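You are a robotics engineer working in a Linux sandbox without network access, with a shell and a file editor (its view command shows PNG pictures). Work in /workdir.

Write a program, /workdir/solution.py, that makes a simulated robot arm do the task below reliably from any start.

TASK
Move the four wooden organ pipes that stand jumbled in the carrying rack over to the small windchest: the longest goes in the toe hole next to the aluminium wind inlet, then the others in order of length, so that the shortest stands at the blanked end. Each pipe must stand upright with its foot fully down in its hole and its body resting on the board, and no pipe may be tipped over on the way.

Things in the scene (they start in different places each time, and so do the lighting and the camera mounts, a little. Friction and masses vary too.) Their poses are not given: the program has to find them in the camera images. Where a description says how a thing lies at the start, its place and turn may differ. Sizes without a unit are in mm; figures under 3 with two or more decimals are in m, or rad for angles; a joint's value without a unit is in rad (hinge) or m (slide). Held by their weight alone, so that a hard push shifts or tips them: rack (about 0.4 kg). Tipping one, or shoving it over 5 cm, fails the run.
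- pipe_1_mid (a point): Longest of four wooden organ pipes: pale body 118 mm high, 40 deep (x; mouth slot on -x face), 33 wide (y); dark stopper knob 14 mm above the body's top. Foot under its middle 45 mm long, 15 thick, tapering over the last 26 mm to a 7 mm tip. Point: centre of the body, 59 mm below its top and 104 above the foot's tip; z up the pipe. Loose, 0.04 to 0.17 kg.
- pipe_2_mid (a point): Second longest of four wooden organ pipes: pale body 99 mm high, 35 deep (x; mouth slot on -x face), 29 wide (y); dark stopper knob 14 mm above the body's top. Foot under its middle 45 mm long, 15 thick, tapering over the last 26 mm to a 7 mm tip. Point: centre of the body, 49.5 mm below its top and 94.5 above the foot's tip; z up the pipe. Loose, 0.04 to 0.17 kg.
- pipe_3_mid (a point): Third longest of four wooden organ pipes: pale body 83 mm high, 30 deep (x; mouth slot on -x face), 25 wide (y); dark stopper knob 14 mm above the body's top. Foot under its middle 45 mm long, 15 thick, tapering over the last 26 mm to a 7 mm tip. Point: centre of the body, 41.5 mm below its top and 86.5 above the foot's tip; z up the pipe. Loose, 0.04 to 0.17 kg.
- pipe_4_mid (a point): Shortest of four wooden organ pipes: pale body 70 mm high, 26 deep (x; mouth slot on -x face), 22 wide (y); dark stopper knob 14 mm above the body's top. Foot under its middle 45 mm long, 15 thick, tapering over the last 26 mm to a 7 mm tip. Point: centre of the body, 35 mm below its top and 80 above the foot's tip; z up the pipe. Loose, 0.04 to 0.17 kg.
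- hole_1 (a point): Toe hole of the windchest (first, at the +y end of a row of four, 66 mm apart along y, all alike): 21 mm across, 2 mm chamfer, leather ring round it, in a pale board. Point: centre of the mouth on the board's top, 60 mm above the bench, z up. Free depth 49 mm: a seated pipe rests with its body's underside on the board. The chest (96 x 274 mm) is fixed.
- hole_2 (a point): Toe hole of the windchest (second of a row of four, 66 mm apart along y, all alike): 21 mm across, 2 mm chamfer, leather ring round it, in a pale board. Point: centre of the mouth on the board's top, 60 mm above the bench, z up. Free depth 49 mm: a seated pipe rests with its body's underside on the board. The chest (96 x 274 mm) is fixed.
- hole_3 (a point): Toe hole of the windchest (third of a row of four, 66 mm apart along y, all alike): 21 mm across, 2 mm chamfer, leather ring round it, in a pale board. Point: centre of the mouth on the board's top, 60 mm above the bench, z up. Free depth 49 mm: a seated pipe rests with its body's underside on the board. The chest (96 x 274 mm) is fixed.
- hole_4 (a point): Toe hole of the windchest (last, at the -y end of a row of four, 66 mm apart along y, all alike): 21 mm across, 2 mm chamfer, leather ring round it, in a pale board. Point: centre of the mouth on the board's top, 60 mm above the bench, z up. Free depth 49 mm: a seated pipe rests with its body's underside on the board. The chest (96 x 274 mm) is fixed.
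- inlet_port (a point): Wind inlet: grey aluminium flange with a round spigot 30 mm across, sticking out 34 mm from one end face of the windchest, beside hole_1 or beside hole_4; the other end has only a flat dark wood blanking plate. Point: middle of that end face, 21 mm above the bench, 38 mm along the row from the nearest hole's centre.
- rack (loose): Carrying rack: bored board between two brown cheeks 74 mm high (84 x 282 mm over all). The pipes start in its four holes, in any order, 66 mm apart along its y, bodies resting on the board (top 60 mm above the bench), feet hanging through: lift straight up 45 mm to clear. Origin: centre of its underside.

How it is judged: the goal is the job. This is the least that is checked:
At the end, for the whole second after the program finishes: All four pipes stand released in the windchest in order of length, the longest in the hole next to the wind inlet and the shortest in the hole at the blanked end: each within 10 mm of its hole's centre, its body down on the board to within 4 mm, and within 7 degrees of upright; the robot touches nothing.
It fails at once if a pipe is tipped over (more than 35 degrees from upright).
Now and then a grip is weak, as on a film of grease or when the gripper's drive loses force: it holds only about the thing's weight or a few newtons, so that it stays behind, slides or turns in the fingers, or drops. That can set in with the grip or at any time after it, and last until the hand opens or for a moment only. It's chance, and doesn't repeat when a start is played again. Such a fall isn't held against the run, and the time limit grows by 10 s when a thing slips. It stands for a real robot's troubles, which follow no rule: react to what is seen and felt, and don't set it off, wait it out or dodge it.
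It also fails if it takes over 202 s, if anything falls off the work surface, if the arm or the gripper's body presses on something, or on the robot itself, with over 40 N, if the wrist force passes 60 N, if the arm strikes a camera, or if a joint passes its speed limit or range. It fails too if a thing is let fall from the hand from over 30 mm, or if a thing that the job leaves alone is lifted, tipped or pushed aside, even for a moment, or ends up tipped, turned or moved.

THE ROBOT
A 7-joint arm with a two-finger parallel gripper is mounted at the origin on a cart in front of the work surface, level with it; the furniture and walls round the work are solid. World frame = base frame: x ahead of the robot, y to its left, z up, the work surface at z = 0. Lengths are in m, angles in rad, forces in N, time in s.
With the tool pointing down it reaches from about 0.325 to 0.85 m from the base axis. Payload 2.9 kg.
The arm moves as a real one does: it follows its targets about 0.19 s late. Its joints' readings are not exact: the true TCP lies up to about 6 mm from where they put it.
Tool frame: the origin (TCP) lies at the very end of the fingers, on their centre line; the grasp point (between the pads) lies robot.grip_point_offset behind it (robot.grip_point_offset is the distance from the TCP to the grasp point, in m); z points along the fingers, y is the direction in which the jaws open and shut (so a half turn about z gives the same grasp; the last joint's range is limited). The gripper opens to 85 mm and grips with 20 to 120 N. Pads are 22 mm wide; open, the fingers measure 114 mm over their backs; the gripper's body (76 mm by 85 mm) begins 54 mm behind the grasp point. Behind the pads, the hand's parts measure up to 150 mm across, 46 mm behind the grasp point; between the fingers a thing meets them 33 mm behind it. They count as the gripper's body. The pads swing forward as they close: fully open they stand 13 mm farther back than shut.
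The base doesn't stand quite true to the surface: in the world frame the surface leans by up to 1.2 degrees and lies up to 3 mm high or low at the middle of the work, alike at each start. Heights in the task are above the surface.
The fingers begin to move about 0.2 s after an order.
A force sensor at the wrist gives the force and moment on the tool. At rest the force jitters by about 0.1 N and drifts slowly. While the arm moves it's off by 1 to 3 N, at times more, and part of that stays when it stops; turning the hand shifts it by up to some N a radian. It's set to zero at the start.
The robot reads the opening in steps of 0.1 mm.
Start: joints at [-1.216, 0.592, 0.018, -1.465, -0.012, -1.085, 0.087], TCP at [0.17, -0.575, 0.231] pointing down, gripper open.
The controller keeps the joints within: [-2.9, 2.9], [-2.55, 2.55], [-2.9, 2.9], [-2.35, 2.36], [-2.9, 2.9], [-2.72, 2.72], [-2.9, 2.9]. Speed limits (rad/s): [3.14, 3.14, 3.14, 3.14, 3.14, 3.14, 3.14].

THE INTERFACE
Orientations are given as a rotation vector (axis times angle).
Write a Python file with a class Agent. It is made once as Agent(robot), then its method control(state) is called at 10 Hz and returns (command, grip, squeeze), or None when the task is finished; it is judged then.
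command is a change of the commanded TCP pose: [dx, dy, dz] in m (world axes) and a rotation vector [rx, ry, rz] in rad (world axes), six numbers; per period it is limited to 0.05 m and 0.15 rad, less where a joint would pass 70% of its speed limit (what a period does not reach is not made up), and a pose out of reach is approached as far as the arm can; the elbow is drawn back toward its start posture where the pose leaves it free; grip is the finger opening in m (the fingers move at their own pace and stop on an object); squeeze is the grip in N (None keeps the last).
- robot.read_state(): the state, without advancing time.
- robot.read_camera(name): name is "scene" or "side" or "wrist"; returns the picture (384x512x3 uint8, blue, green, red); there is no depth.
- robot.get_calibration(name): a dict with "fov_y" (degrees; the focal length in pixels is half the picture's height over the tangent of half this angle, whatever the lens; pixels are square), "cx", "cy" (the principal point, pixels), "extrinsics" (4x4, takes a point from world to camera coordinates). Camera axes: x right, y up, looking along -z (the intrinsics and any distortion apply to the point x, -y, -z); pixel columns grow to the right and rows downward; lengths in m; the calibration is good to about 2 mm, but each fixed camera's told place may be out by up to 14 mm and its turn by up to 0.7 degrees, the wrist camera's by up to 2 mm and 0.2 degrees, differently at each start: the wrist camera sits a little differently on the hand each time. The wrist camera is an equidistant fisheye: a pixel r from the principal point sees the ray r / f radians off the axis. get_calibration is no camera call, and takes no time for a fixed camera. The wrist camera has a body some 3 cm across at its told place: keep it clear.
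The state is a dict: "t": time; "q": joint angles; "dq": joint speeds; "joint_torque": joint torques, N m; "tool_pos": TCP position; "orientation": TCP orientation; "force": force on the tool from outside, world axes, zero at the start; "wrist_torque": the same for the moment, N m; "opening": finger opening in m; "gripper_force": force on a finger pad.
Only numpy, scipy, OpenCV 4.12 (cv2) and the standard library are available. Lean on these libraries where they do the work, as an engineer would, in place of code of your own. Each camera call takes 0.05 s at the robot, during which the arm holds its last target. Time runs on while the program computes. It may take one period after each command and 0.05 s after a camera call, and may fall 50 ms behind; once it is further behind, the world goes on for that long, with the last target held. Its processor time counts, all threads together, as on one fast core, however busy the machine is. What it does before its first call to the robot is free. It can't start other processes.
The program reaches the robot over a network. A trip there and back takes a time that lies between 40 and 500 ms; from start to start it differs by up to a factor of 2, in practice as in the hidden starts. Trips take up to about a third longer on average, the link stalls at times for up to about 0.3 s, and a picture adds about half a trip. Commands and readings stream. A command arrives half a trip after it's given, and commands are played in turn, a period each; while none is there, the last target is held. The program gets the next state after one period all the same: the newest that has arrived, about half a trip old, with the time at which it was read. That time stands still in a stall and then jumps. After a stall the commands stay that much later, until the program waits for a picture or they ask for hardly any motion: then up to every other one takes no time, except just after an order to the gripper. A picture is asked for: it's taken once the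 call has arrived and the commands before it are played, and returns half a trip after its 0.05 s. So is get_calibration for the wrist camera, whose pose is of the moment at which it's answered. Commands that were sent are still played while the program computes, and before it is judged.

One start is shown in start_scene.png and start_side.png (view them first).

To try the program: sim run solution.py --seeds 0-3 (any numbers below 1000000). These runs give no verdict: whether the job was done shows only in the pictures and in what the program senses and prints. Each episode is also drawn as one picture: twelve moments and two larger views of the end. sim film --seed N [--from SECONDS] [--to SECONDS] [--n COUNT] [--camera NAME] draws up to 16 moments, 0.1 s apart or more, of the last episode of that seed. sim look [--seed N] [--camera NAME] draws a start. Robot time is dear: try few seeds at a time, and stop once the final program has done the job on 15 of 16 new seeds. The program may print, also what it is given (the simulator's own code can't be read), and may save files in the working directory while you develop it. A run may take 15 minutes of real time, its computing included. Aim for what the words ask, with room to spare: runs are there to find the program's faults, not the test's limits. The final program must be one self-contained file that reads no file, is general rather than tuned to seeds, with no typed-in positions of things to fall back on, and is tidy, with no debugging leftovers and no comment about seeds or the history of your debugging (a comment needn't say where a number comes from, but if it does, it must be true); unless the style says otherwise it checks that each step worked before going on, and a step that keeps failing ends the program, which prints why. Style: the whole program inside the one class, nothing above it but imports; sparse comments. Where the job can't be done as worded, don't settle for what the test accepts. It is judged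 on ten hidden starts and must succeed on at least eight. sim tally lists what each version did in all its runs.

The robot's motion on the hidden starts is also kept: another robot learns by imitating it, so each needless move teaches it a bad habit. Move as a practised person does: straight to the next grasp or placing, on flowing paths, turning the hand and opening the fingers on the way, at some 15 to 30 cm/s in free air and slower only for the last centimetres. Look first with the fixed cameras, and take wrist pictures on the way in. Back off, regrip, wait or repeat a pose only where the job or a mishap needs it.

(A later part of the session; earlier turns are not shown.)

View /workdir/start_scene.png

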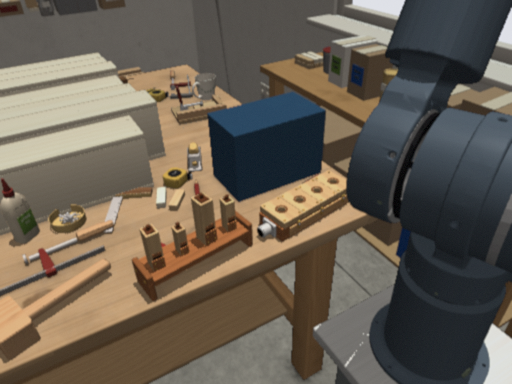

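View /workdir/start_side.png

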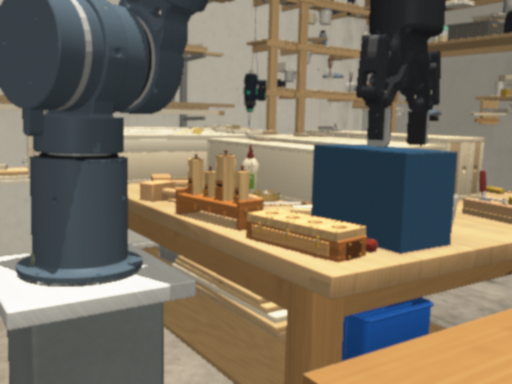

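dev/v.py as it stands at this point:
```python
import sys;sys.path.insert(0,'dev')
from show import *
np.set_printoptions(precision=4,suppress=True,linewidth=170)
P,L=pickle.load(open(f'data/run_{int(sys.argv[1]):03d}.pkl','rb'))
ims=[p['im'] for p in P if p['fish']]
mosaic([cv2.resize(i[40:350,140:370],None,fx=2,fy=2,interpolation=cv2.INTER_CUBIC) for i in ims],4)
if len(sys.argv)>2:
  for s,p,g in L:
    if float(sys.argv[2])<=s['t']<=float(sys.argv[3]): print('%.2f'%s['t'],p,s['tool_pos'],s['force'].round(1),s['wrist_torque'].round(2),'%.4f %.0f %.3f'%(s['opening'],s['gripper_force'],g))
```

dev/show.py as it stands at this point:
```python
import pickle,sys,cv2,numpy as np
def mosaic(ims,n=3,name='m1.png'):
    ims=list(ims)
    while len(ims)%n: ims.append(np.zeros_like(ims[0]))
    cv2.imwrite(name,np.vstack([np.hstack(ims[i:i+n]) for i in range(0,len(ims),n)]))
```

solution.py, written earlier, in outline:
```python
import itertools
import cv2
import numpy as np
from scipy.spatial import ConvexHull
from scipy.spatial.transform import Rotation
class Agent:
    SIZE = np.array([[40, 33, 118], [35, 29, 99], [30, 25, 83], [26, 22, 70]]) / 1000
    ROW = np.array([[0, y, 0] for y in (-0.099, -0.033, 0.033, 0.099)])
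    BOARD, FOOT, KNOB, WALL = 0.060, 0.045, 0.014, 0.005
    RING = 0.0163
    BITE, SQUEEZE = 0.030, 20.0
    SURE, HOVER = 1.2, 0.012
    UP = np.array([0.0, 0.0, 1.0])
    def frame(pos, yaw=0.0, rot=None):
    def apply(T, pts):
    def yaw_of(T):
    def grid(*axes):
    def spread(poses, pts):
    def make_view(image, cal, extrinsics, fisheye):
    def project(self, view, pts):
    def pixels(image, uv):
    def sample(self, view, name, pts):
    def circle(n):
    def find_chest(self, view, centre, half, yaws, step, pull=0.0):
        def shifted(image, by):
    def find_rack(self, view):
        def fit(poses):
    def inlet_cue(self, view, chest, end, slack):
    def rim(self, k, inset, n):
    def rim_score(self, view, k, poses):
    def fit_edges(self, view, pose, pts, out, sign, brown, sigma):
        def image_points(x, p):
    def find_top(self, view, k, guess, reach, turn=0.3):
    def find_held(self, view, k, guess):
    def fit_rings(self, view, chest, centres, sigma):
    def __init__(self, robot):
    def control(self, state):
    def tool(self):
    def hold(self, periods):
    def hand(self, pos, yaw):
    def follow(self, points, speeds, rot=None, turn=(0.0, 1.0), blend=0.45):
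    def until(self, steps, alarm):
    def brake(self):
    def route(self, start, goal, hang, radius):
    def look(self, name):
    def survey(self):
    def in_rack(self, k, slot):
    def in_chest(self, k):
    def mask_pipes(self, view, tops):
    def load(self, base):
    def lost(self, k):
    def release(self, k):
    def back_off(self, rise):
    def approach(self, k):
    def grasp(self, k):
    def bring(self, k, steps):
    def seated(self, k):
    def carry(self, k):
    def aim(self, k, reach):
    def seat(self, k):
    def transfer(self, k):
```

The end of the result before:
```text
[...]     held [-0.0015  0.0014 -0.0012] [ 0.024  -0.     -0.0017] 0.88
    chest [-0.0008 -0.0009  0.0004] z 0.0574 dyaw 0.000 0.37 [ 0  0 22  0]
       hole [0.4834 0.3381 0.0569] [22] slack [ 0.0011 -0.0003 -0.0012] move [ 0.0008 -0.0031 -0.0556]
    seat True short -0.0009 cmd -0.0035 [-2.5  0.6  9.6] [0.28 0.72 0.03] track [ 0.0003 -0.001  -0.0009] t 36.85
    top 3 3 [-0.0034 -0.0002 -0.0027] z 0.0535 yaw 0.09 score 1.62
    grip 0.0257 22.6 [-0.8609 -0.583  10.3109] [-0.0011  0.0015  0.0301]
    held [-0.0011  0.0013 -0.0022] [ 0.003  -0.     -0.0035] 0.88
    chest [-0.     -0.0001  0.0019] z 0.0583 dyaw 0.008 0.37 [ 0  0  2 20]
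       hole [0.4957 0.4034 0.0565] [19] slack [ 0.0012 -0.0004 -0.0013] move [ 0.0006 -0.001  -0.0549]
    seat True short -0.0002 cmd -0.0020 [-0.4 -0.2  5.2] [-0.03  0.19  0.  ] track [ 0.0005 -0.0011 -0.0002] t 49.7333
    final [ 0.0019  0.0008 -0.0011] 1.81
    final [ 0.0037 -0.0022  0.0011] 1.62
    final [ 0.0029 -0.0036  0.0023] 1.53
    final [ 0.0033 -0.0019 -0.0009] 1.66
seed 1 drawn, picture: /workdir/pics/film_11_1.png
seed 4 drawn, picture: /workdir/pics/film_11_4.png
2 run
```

```bash
cd /workdir; python3 dev/v.py 5 20.8 26 | cut -c1-130; cat > dev/t4.py <<'E'
import sys;sys.path.insert(0,'dev');sys.path.insert(0,'.')
from show import *
from solution import *
np.set_printoptions(precision=2,suppress=True,linewidth=170)
A=Agent.__new__(Agent);out=[]
for n in sys.argv[1:]:
  P,L=pickle.load(open(f'data/run_{int(n):03d}.pkl','rb'))
  for p in P:
    if not p['fish'] or len(p['tops'])==4: continue
    k=[k for k in range(4) if k not in p['tops']][0]
    if p['st']['tool_pos'][2]>.25: continue
    w=A.make_view(p['im'],p['cal'],p['ex'],True);A.state=p['st']
    g=A.tool()@p['held'];T,s=A.find_held(w,k,g)
    d,wd,h=A.SIZE[k]
    im=cv2.resize(p['im'],None,fx=5,fy=5,interpolation=cv2.INTER_CUBIC)
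    pts=np.vstack([A.rim(k,0,8)[0],A.grid(np.linspace(-.5,.5,8)*d,[-wd/2],[-h]),A.grid([-d/2,d/2],[-wd/2],np.linspace(-h,0,8)),[[0,0,-h-.045]]])
    for q in A.project(w,A.apply(T,pts)): cv2.circle(im,tuple(((q+.5)*5-.5).round().astype(int)),1,(0,255,0),-1)
    out.append(im[150*5:280*5,175*5:270*5])
    print(n,k,(np.linalg.inv(g)@T)[:3,3]*1e3,Rotation.from_matrix((A.tool()[:3,:3]@Rotation.from_euler("xz", [np.pi, -np.pi / 2]).as_matrix()).T@T[:3,:3]).as_rotvec()*1e3,p['held'][:3,3]*1e3)
mosaic(out,4)
E
python3 dev/t4.py 5 6
```

View /workdir/m1.png

```text
20.86 [0.4883 0.3888 0.1289] [0.4848 0.3912 0.1688] [-1.2 -1.  -0.2] [ 0.01  0.01 -0.02] 0.0640 0 0.064
20.95 [0.4883 0.3888 0.1284] [0.485  0.3907 0.1562] [-1.  -0.9 -0.5] [-0.01  0.   -0.01] 0.0640 0 0.064
21.05 [0.4883 0.3888 0.1284] [0.4853 0.39   0.1442] [-0.7 -0.7 -0.3] [-0.    0.   -0.01] 0.0640 0 0.000
21.15 [0.4883 0.3888 0.1284] [0.4852 0.3903 0.1355] [-0.8 -0.4 -1. ] [ 0.    0.01 -0.01] 0.0640 0 0.000
21.26 [0.4883 0.3888 0.1284] [0.4853 0.3907 0.1307] [-0.9 -0.3 -0.5] [-0.   -0.01 -0.02] 0.0640 0 0.000
21.36 [0.4883 0.3888 0.1284] [0.486  0.3906 0.1294] [-1.  -0.1 -0.3] [ 0.02  0.03 -0.01] 0.0640 0 0.000
21.46 [0.4883 0.3888 0.1284] [0.4877 0.3888 0.1296] [-0.8 -0.5  0.2] [-0.03 -0.01 -0.01] 0.0626 0 0.000
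21.55 [0.4883 0.3888 0.1284] [0.4882 0.3881 0.1297] [-1.  -0.1  0.2] [ 0.    0.01 -0.02] 0.0496 0 0.000
21.66 [0.4883 0.3888 0.1287] [0.4886 0.3872 0.1295] [-2.5 -0.5  5.6] [ 0.08  0.21 -0.01] 0.0347 24 0.000
21.75 [0.4883 0.3888 0.1304] [0.489  0.3869 0.1295] [-1.3  0.6  3. ] [ 0.21  0.18 -0.01] 0.0347 24 0.000
21.86 [0.4883 0.3888 0.1357] [0.4888 0.3866 0.1292] [-0.1  0.2  2.5] [ 0.09 -0.2  -0.  ] 0.0347 23 0.000
21.96 [0.4883 0.3888 0.148 ] [0.4885 0.3858 0.1286] [-0.7 -0.6  0.2] [ 0.01 -0.06 -0.  ] 0.0349 4 0.000
22.06 [0.4883 0.3888 0.1668] [0.4883 0.3858 0.1284] [-0.8 -0.4 -0.1] [ 0.02 -0.05 -0.02] 0.0349 4 0.000
22.15 [0.4883 0.3886 0.1904] [0.4877 0.3862 0.1284] [-0.6 -0.5  0. ] [-0.02 -0.06 -0.02] 0.0349 4 0.000
22.24 [0.4883 0.3878 0.2154] [0.487  0.3871 0.1284] [-0.3 -0.5  0.3] [-0.01 -0.07 -0.01] 0.0349 4 0.000
22.36 [0.4883 0.3864 0.2403] [0.4833 0.3846 0.1325] [-0.4 -0.7 -2.4] [ 0.04 -0.23 -0.01] 0.0354 3 0.000
22.45 [0.4883 0.3836 0.2645] [0.4849 0.3852 0.1488] [-0.1 -0.6 -0.7] [ 0.01 -0.05 -0.  ] 0.0349 1 0.000
22.53 [0.4883 0.3815 0.2826] [0.4865 0.3863 0.168 ] [-0.8 -0.2 -0.1] [ 0.02 -0.01 -0.02] 0.0270 0 0.000
22.66 [0.4883 0.3802 0.2935] [0.4871 0.3855 0.1982] [-0.6 -1.3  0.4] [ 0.01  0.01 -0.  ] 0.0069 0 0.000
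22.76 [0.4883 0.3797 0.2979] [0.4866 0.3851 0.223 ] [-0.6 -1.   0.8] [-0.02 -0.02 -0.01] 0.0000 0 0.000
22.86 [0.4883 0.3798 0.2968] [0.4856 0.385  0.2473] [-0.3  0.3  0.8] [ 0.02  0.03 -0.01] 0.0000 0 0.059
22.96 [0.4882 0.3804 0.2899] [0.4859 0.3829 0.2689] [-0.5 -0.3  1.3] [-0.02  0.01 -0.02] 0.0000 0 0.059
23.05 [0.488  0.3816 0.2753] [0.4859 0.3815 0.2834] [-0.7 -0.4  0.3] [-0.   -0.   -0.02] 0.0000 0 0.059
23.15 [0.4878 0.3833 0.2536] [0.4857 0.3809 0.2925] [-1.1 -0.7  0.7] [ 0.01  0.02 -0.02] 0.0000 0 0.059
23.26 [0.4876 0.3851 0.2319] [0.4861 0.3804 0.2951] [-0.5 -0.4  0.5] [ 0.01 -0.01 -0.01] 0.0014 0 0.059
23.35 [0.4874 0.3863 0.2174] [0.4862 0.3797 0.2944] [-0.8 -0.7 -0.2] [-0.02 -0.01 -0.01] 0.0146 0 0.059
23.45 [0.4873 0.3869 0.2104] [0.4887 0.3825 0.2928] [-1.2 -0.2  2.9] [-0.01  0.   -0.02] 0.0295 0 0.059
23.54 [0.4873 0.387  0.2094] [0.4899 0.384  0.277 ] [-1.  -0.2  0.1] [ 0.01  0.01 -0.02] 0.0433 0 0.059
23.66 [0.4873 0.387  0.2094] [0.4894 0.3837 0.2518] [-1.6 -1.1  0.1] [-0.01  0.   -0.02] 0.0586 0 0.059
23.76 [0.4873 0.387  0.2094] [0.4886 0.3849 0.2328] [-1.1 -0.7 -0.6] [-0.01  0.01 -0.02] 0.0590 0 0.059
23.85 [0.4872 0.3869 0.2081] [0.4883 0.3856 0.2213] [-1.2 -0.9 -0.5] [ 0.   -0.01 -0.02] 0.0590 0 0.059
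24.27 [0.4867 0.3868 0.2014] [0.4865 0.387  0.2112] [-1.3 -0.8  0.4] [ 0.01  0.02 -0.02] 0.0590 0 0.059
24.38 [0.4858 0.3865 0.1889] [0.4863 0.3868 0.2106] [-1.3 -0.7  0.1] [ 0.    0.02 -0.03] 0.0590 0 0.059
24.47 [0.4852 0.3862 0.1745] [0.4862 0.3868 0.2101] [-1.5 -0.7  0.2] [-0.01  0.01 -0.02] 0.0590 0 0.059
24.58 [0.485  0.3862 0.1602] [0.4861 0.3867 0.2091] [-1.3 -0.6  0.2] [-0.    0.01 -0.01] 0.0590 0 0.059
24.68 [0.485  0.3862 0.1463] [0.486  0.3867 0.2053] [-1.1 -0.4  0.7] [-0.    0.   -0.02] 0.0590 0 0.059
24.78 [0.485  0.3862 0.1355] [0.4851 0.3861 0.1961] [-0.8 -0.2 -0.1] [ 0.    0.01 -0.02] 0.0590 0 0.059
24.88 [0.485  0.3862 0.1291] [0.4834 0.3861 0.1828] [-0.9 -0.9  0. ] [-0.03  0.   -0.02] 0.0590 0 0.059
24.98 [0.485  0.3862 0.1263] [0.4821 0.3873 0.1693] [-0.8 -0.9 -0.7] [ 0.01  0.02 -0.01] 0.0590 0 0.059
25.07 [0.485  0.3862 0.1258] [0.4817 0.3875 0.1551] [-0.6 -0.6  0.3] [-0.01  0.   -0.01] 0.0590 0 0.059
25.18 [0.485  0.3862 0.1258] [0.4818 0.3873 0.1418] [-0.7 -0.1 -0.3] [ 0.    0.02 -0.02] 0.0590 0 0.000
25.28 [0.485  0.3862 0.1258] [0.4823 0.3865 0.133 ] [-0.4 -0.6 -0.3] [-0.01  0.01 -0.02] 0.0590 0 0.000
25.37 [0.485  0.3862 0.1258] [0.4825 0.3867 0.1289] [-0.9 -0.5 -0.3] [ 0.    0.01 -0.02] 0.0590 0 0.000
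25.48 [0.485  0.3862 0.1258] [0.4829 0.3871 0.127 ] [-0.7 -0.4 -0.1] [ 0.    0.01 -0.01] 0.0590 0 0.000
25.58 [0.485  0.3862 0.1258] [0.4833 0.3875 0.1268] [-0.8 -0.4 -0. ] [-0.    0.   -0.02] 0.0576 0 0.000
25.68 [0.485  0.3862 0.1258] [0.4834 0.3876 0.1268] [-0.8 -0.6  0. ] [-0.    0.01 -0.01] 0.0433 0 0.000
25.77 [0.485  0.3862 0.1261] [0.4836 0.3877 0.1269] [-0.9  0.2 -0.5] [ 0.06 -0.01 -0.01] 0.0347 24 0.000
25.88 [0.485  0.3862 0.1278] [0.4844 0.3862 0.1269] [-1.   0.4  3.1] [ 0.34  0.12 -0.02] 0.0347 25 0.000
25.97 [0.485  0.3862 0.133 ] [0.4846 0.3861 0.1268] [-2.1  1.6  7.6] [ 0.48  0.47 -0.03] 0.0347 25 0.000
5 0 [0.   0.07 0.01] [18.05 -0.01 -0.64] [  0.1    0.59 -29.75]
5 1 [-0.39  2.58 -1.17] [-21.    -0.02   1.42] [  1.51   0.   -31.3 ]
5 2 [-0.45 -2.81  0.73] [18.01 -0.   -0.25] [  2.22   0.   -29.82]
5 3 [-0.17 -1.43 -1.9 ] [21.01 -0.03 -2.57] [  2.39   0.   -29.88]
6 0 [-0.04 -0.11  0.07] [15.04 -0.01  1.41] [  0.62   1.85 -27.98]
6 1 [-2.04  2.24 -1.62] [12.   -0.01 -2.59] [ -1.85   0.   -29.85]
6 2 [-1.71  1.09 -1.25] [24.01 -0.02 -1.68] [ -2.38   0.   -31.09]
6 3 [-1.28  1.06 -2.16] [ 3.01 -0.   -3.47] [ -1.6    0.   -30.08]
```

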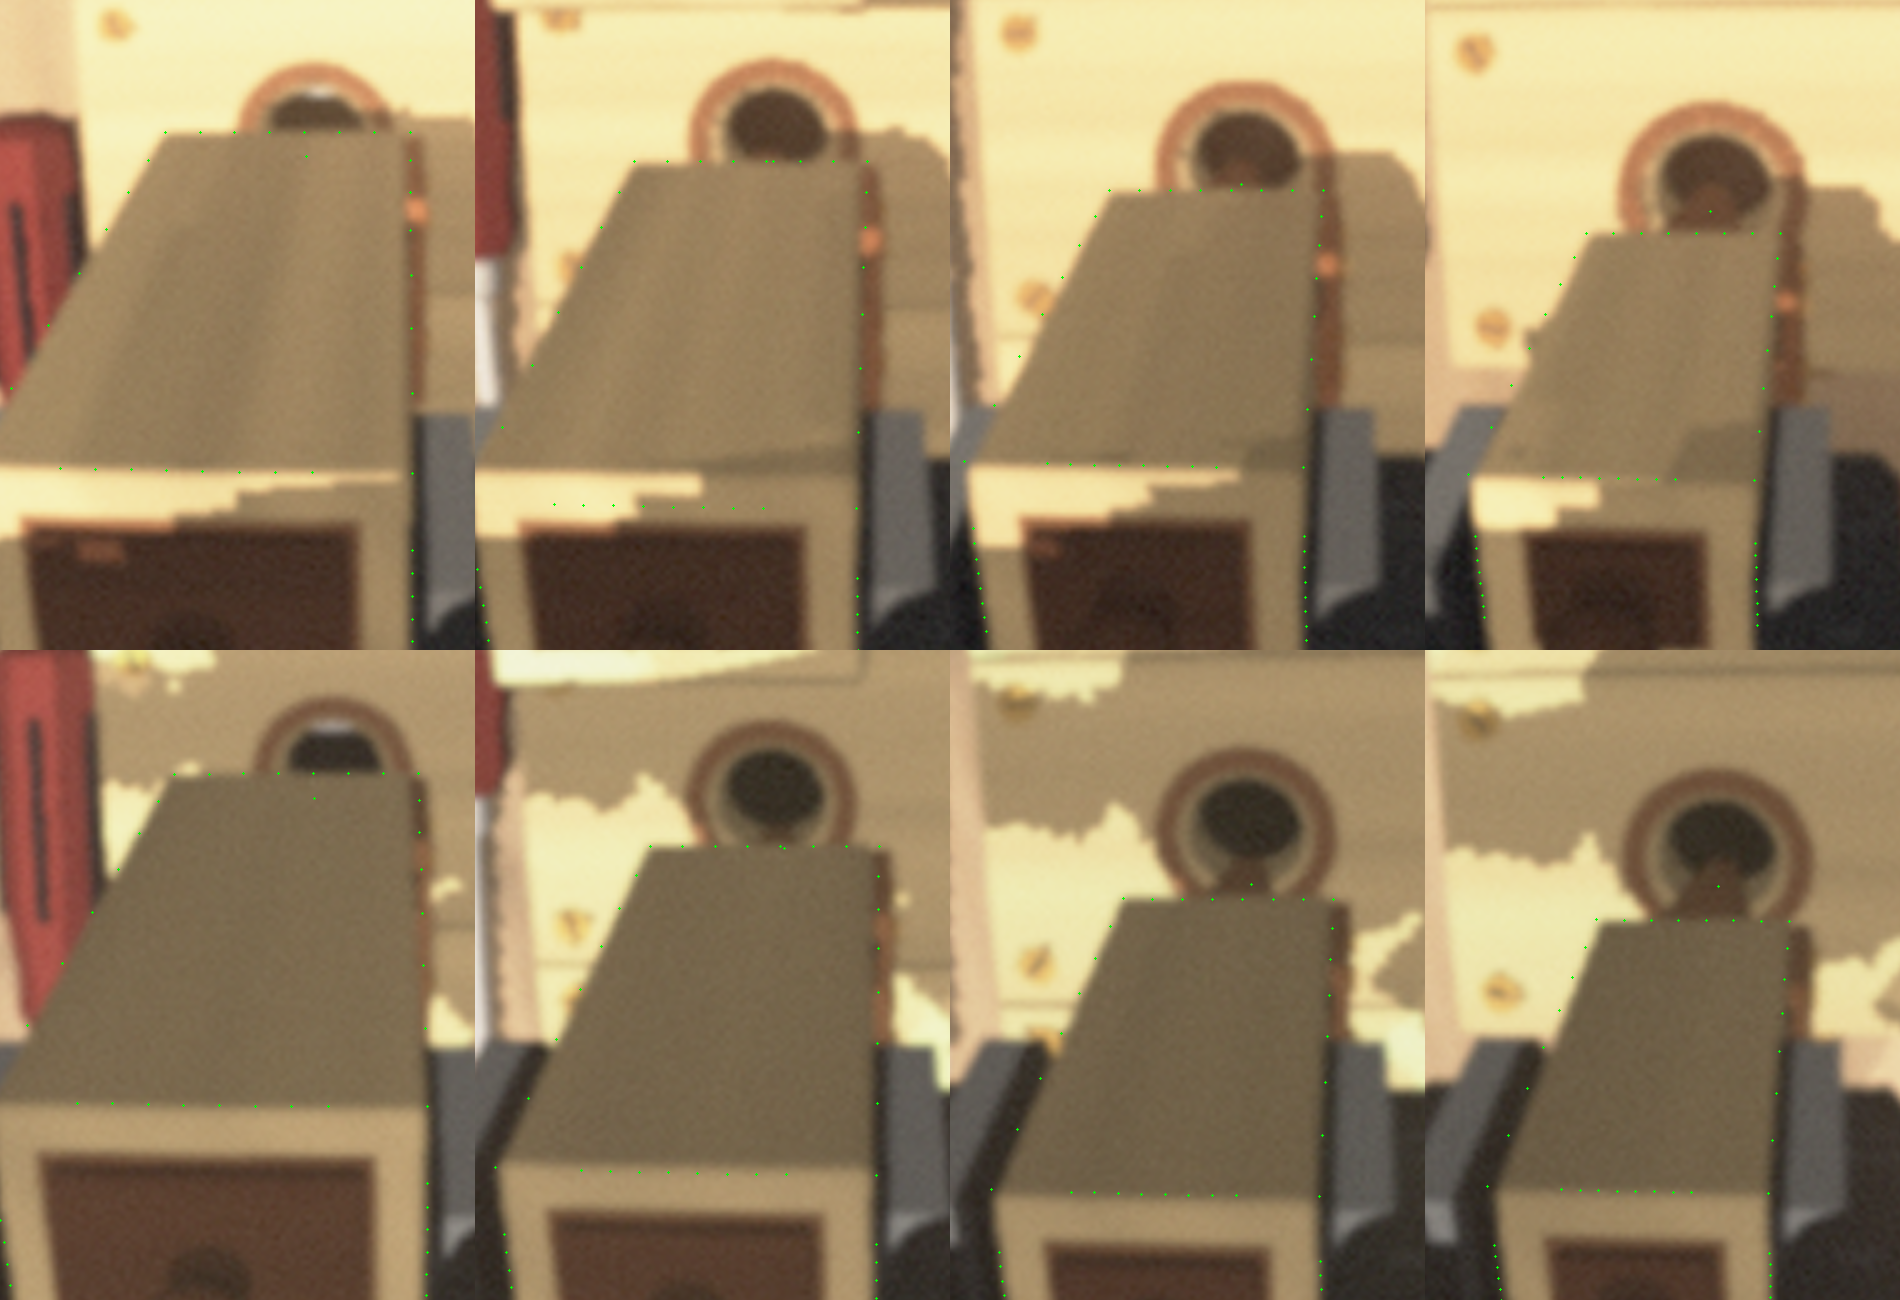

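```bash
cd /workdir; python3 dev/v.py 6 37 50.5 | cut -c1-130 | awk 'NR%2==0'
```

```text
37.15 [0.4854 0.3334 0.108 ] [0.4856 0.333  0.1091] [-3.1  1.3 20.3] [0.13 0.9  0.01] 0.0297 26 0.054
37.27 [0.4854 0.3334 0.108 ] [0.4858 0.333  0.109 ] [-4.   1.  23.7] [0.11 1.08 0.02] 0.0297 26 0.054
37.54 [0.4854 0.3334 0.1091] [0.4851 0.3327 0.1082] [-0.2  1.9  1. ] [ 0.07 -0.   -0.  ] 0.0527 0 0.054
37.76 [0.4854 0.3334 0.1309] [0.4848 0.3326 0.1077] [-0.4  2.  -0. ] [ 0.08  0.02 -0.01] 0.0540 0 0.054
37.95 [0.4848 0.329  0.1772] [0.4841 0.3336 0.1073] [-0.6  1.9 -0.1] [ 0.07  0.02 -0.  ] 0.0540 0 0.054
38.15 [0.4807 0.2992 0.2089] [0.4792 0.3296 0.1113] [-1.2  1.6 -1.4] [ 0.07  0.03 -0.01] 0.0540 0 0.054
38.35 [0.4737 0.2482 0.2163] [0.4799 0.3308 0.15  ] [ 0.2  2.5 -0.3] [ 0.12 -0.02  0.  ] 0.0540 0 0.054
38.53 [0.4664 0.1947 0.2165] [0.4797 0.3212 0.1893] [-2.1  2.   0.2] [ 0.08  0.07 -0.01] 0.0540 0 0.054
38.75 [0.4591 0.1412 0.2155] [0.4776 0.282  0.2143] [-1.2  2.6 -0.2] [ 0.09  0.01 -0.  ] 0.0540 0 0.054
38.95 [0.4518 0.0881 0.2104] [0.4683 0.2281 0.2186] [-0.7  1.5  0.2] [ 0.09 -0.    0.  ] 0.0540 0 0.054
39.15 [0.4446 0.0352 0.2026] [0.4615 0.1747 0.2189] [-0.3  1.3  0. ] [ 0.07  0.01 -0.01] 0.0540 0 0.054
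39.35 [ 0.4373 -0.0178  0.1947] [0.4549 0.1215 0.2164] [-0.5  1.6  0.4] [0.07 0.01 0.  ] 0.0540 0 0.054
39.55 [ 0.4301 -0.0707  0.1868] [0.4482 0.0685 0.21  ] [-0.1  0.6  0.4] [ 0.07  0.01 -0.01] 0.0540 0 0.054
39.76 [ 0.4235 -0.1188  0.1796] [0.4412 0.0135 0.2018] [-0.7  2.4 -0.7] [0.05 0.01 0.  ] 0.0540 0 0.054
39.95 [ 0.4205 -0.1402  0.1764] [ 0.4358 -0.037   0.1968] [-0.7  1.4 -0.2] [ 0.05  0.02 -0.  ] 0.0540 0 0.054
40.15 [ 0.4204 -0.1413  0.1762] [ 0.4302 -0.0889  0.1917] [-0.4  0.6 -0.5] [ 0.02 -0.   -0.01] 0.0540 0 0.054
40.36 [ 0.4203 -0.1413  0.175 ] [ 0.4207 -0.1263  0.1839] [-0.7  0.7  0.3] [-0.02  0.04  0.  ] 0.0540 0 0.054
40.97 [ 0.4191 -0.1421  0.1557] [ 0.4189 -0.1411  0.1767] [-0.5  1.4  0.1] [ 0.04  0.01 -0.01] 0.0540 0 0.054
41.17 [ 0.4185 -0.1425  0.127 ] [ 0.4195 -0.1418  0.1764] [-0.8  1.6  0. ] [ 0.04  0.02 -0.01] 0.0540 0 0.054
41.37 [ 0.4185 -0.1425  0.1024] [ 0.4239 -0.1471  0.1695] [ 0.8 -0.2  1.6] [-0.02 -0.04  0.01] 0.0540 0 0.054
41.57 [ 0.4185 -0.1425  0.0932] [ 0.4197 -0.1454  0.1416] [-0.4  0.9  0.2] [0.03 0.02 0.  ] 0.0540 0 0.054
41.76 [ 0.4185 -0.1425  0.0927] [ 0.4193 -0.1456  0.1152] [-0.9  1.3  0.2] [ 0.03  0.01 -0.01] 0.0540 0 0.000
41.96 [ 0.4185 -0.1425  0.0927] [ 0.4175 -0.144   0.0975] [-0.8  1.1 -0.2] [0.03 0.02 0.  ] 0.0540 0 0.000
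42.17 [ 0.4185 -0.1425  0.0927] [ 0.4179 -0.1436  0.0941] [-0.5  1.1  0.1] [ 0.04  0.02 -0.01] 0.0540 0 0.000
42.37 [ 0.4185 -0.1425  0.0927] [ 0.4179 -0.143   0.0935] [-0.6  0.9  1.2] [0.06 0.24 0.  ] 0.0282 1 0.000
42.57 [ 0.4185 -0.1425  0.0946] [ 0.418  -0.143   0.0934] [-1.3  0.3 14.3] [-0.09  0.28 -0.01] 0.0257 23 0.000
42.76 [ 0.4185 -0.1425  0.1114] [ 0.418  -0.143   0.0934] [-1.7 -1.2 19.3] [-0.43  0.42 -0.02] 0.0257 24 0.000
42.96 [ 0.4187 -0.1414  0.1517] [ 0.4179 -0.1432  0.0934] [ 0.9  2.1 15.5] [ 0.38 -0.27  0.02] 0.0257 23 0.000
43.17 [ 0.4215 -0.1218  0.1874] [ 0.4127 -0.1421  0.0947] [-0.5  0.5 -2.9] [-0.04 -0.1  -0.01] 0.0257 21 0.000
43.37 [ 0.4276 -0.0798  0.2076] [ 0.4134 -0.1405  0.1249] [ 0.1  0.3 -1.1] [ 0.01 -0.01 -0.  ] 0.0257 21 0.000
43.56 [ 0.4342 -0.0344  0.2256] [ 0.416  -0.1324  0.1631] [ 0.1 -0.3 -0.2] [-0.02  0.    0.01] 0.0255 28 0.000
43.77 [0.4407 0.0109 0.2436] [ 0.4214 -0.0988  0.1932] [ 1.1  0.6 -1.5] [-0.01  0.01  0.  ] 0.0255 27 0.000
43.97 [0.4473 0.0562 0.2617] [ 0.4267 -0.0579  0.2113] [ 0.   0.8 -0.9] [ 0.03 -0.   -0.  ] 0.0255 27 0.000
44.17 [0.4538 0.1015 0.2797] [ 0.4324 -0.0162  0.2298] [ 0.2 -0.2  0.1] [-0.01  0.03 -0.  ] 0.0255 27 0.000
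44.37 [0.4605 0.1473 0.2953] [0.4394 0.0291 0.2475] [-0.9  0.8 -1.1] [ 0.03 -0.   -0.  ] 0.0255 27 0.000
44.57 [0.4673 0.1949 0.3013] [0.4462 0.0741 0.2652] [-0.8  1.1 -0.8] [ 0.02  0.01 -0.02] 0.0255 27 0.000
44.77 [0.4744 0.2435 0.3007] [0.4539 0.1214 0.2849] [-0.5  1.  -0.7] [0.03 0.01 0.  ] 0.0255 27 0.000
44.98 [0.4813 0.2912 0.2938] [0.4618 0.1681 0.2996] [-0.7  1.  -0.9] [ 0.02  0.02 -0.01] 0.0255 27 0.000
45.17 [0.4881 0.3383 0.2813] [0.4685 0.214  0.3013] [-0.5  1.7 -1.5] [ 0.04  0.01 -0.01] 0.0255 27 0.000
45.36 [0.494  0.3788 0.2627] [0.4755 0.2601 0.2981] [-0.6  1.8  0.4] [ 0.04  0.02 -0.01] 0.0255 27 0.000
45.57 [0.4966 0.3968 0.2249] [0.4829 0.3093 0.2877] [-0.2  1.4 -1.4] [ 0.03  0.02 -0.  ] 0.0255 28 0.000
45.77 [0.4971 0.4005 0.1864] [0.4895 0.3543 0.2727] [-0.4  2.3 -0.5] [ 0.12 -0.02 -0.  ] 0.0255 28 0.000
45.97 [0.4972 0.401  0.1625] [0.4909 0.381  0.2443] [-0.8  2.1  0.1] [ 0.08  0.01 -0.01] 0.0255 28 0.000
46.17 [0.4972 0.401  0.1526] [0.4974 0.3973 0.2081] [-1.   1.8 -0.1] [ 0.07 -0.02  0.  ] 0.0255 28 0.000
46.37 [0.4972 0.401  0.1522] [0.4965 0.4002 0.1759] [-0.8  1.5 -0.9] [ 0.03 -0.   -0.01] 0.0255 28 0.000
46.56 [0.4972 0.401  0.1519] [0.4956 0.4012 0.1585] [-0.8  1.9 -1.1] [ 0.05  0.01 -0.  ] 0.0255 28 0.000
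47.14 [0.4976 0.4003 0.1477] [0.4957 0.4012 0.1527] [-0.7  1.7 -0.5] [0.06 0.02 0.  ] 0.0255 28 0.000
47.34 [0.4977 0.4    0.1389] [0.4957 0.4011 0.1525] [-0.7  1.8 -0.7] [ 0.05  0.03 -0.01] 0.0255 28 0.000
47.54 [0.4977 0.4    0.1293] [0.4959 0.401  0.1506] [-0.8  1.6 -0.7] [ 0.05  0.03 -0.  ] 0.0255 28 0.000
47.74 [0.4977 0.4    0.1203] [0.4959 0.4006 0.1436] [-0.1  1.4 -0.8] [0.05 0.02 0.  ] 0.0255 28 0.000
47.94 [0.4977 0.4    0.1133] [0.4958 0.4005 0.134 ] [-0.5  2.  -0.6] [ 0.06  0.02 -0.  ] 0.0255 28 0.000
48.14 [0.4977 0.4    0.1067] [0.4963 0.3997 0.1249] [-1.   1.7 -0.9] [ 0.04  0.   -0.01] 0.0255 28 0.000
48.34 [0.4977 0.4    0.1017] [0.4964 0.3997 0.1173] [-0.5  1.8 -0.9] [ 0.06  0.03 -0.01] 0.0255 28 0.000
48.53 [0.4977 0.4    0.1003] [0.4964 0.3999 0.111 ] [-0.3  1.7 -0.7] [ 0.06  0.03 -0.01] 0.0255 28 0.000
48.74 [0.4977 0.4    0.0998] [0.4963 0.3999 0.1045] [-0.7  1.6 -1.2] [ 0.07  0.02 -0.  ] 0.0255 28 0.000
48.93 [0.4977 0.4    0.0988] [0.4964 0.3996 0.1012] [-0.5  2.1 -1.1] [ 0.06  0.02 -0.  ] 0.0255 28 0.000
49.14 [0.4977 0.4    0.0978] [0.4968 0.3994 0.1009] [-0.6  1.9 -0.6] [ 0.08  0.03 -0.01] 0.0255 28 0.000
49.34 [0.4977 0.4    0.0968] [0.4967 0.3994 0.0999] [-0.6  1.9 -0.9] [ 0.06  0.02 -0.01] 0.0255 28 0.000
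49.54 [0.4977 0.4    0.0958] [0.4967 0.3993 0.0988] [-0.3  1.8 -0.9] [ 0.06  0.02 -0.  ] 0.0255 28 0.000
49.73 [0.4977 0.4    0.0971] [0.497  0.3994 0.0983] [-0.9  1.6  4.7] [ 0.03  0.22 -0.  ] 0.0255 28 0.050
49.94 [0.4977 0.4    0.0971] [0.4976 0.3997 0.0982] [-1.8  0.8 12.3] [-0.04  0.42  0.01] 0.0255 29 0.050
50.14 [0.4977 0.4    0.0971] [0.4981 0.3999 0.0982] [-1.9  1.4 14. ] [0.18 0.42 0.  ] 0.0255 30 0.050
50.34 [0.4977 0.4    0.1048] [0.4978 0.3997 0.0976] [-0.6  2.   0.3] [ 0.07 -0.   -0.01] 0.0486 0 0.050
```

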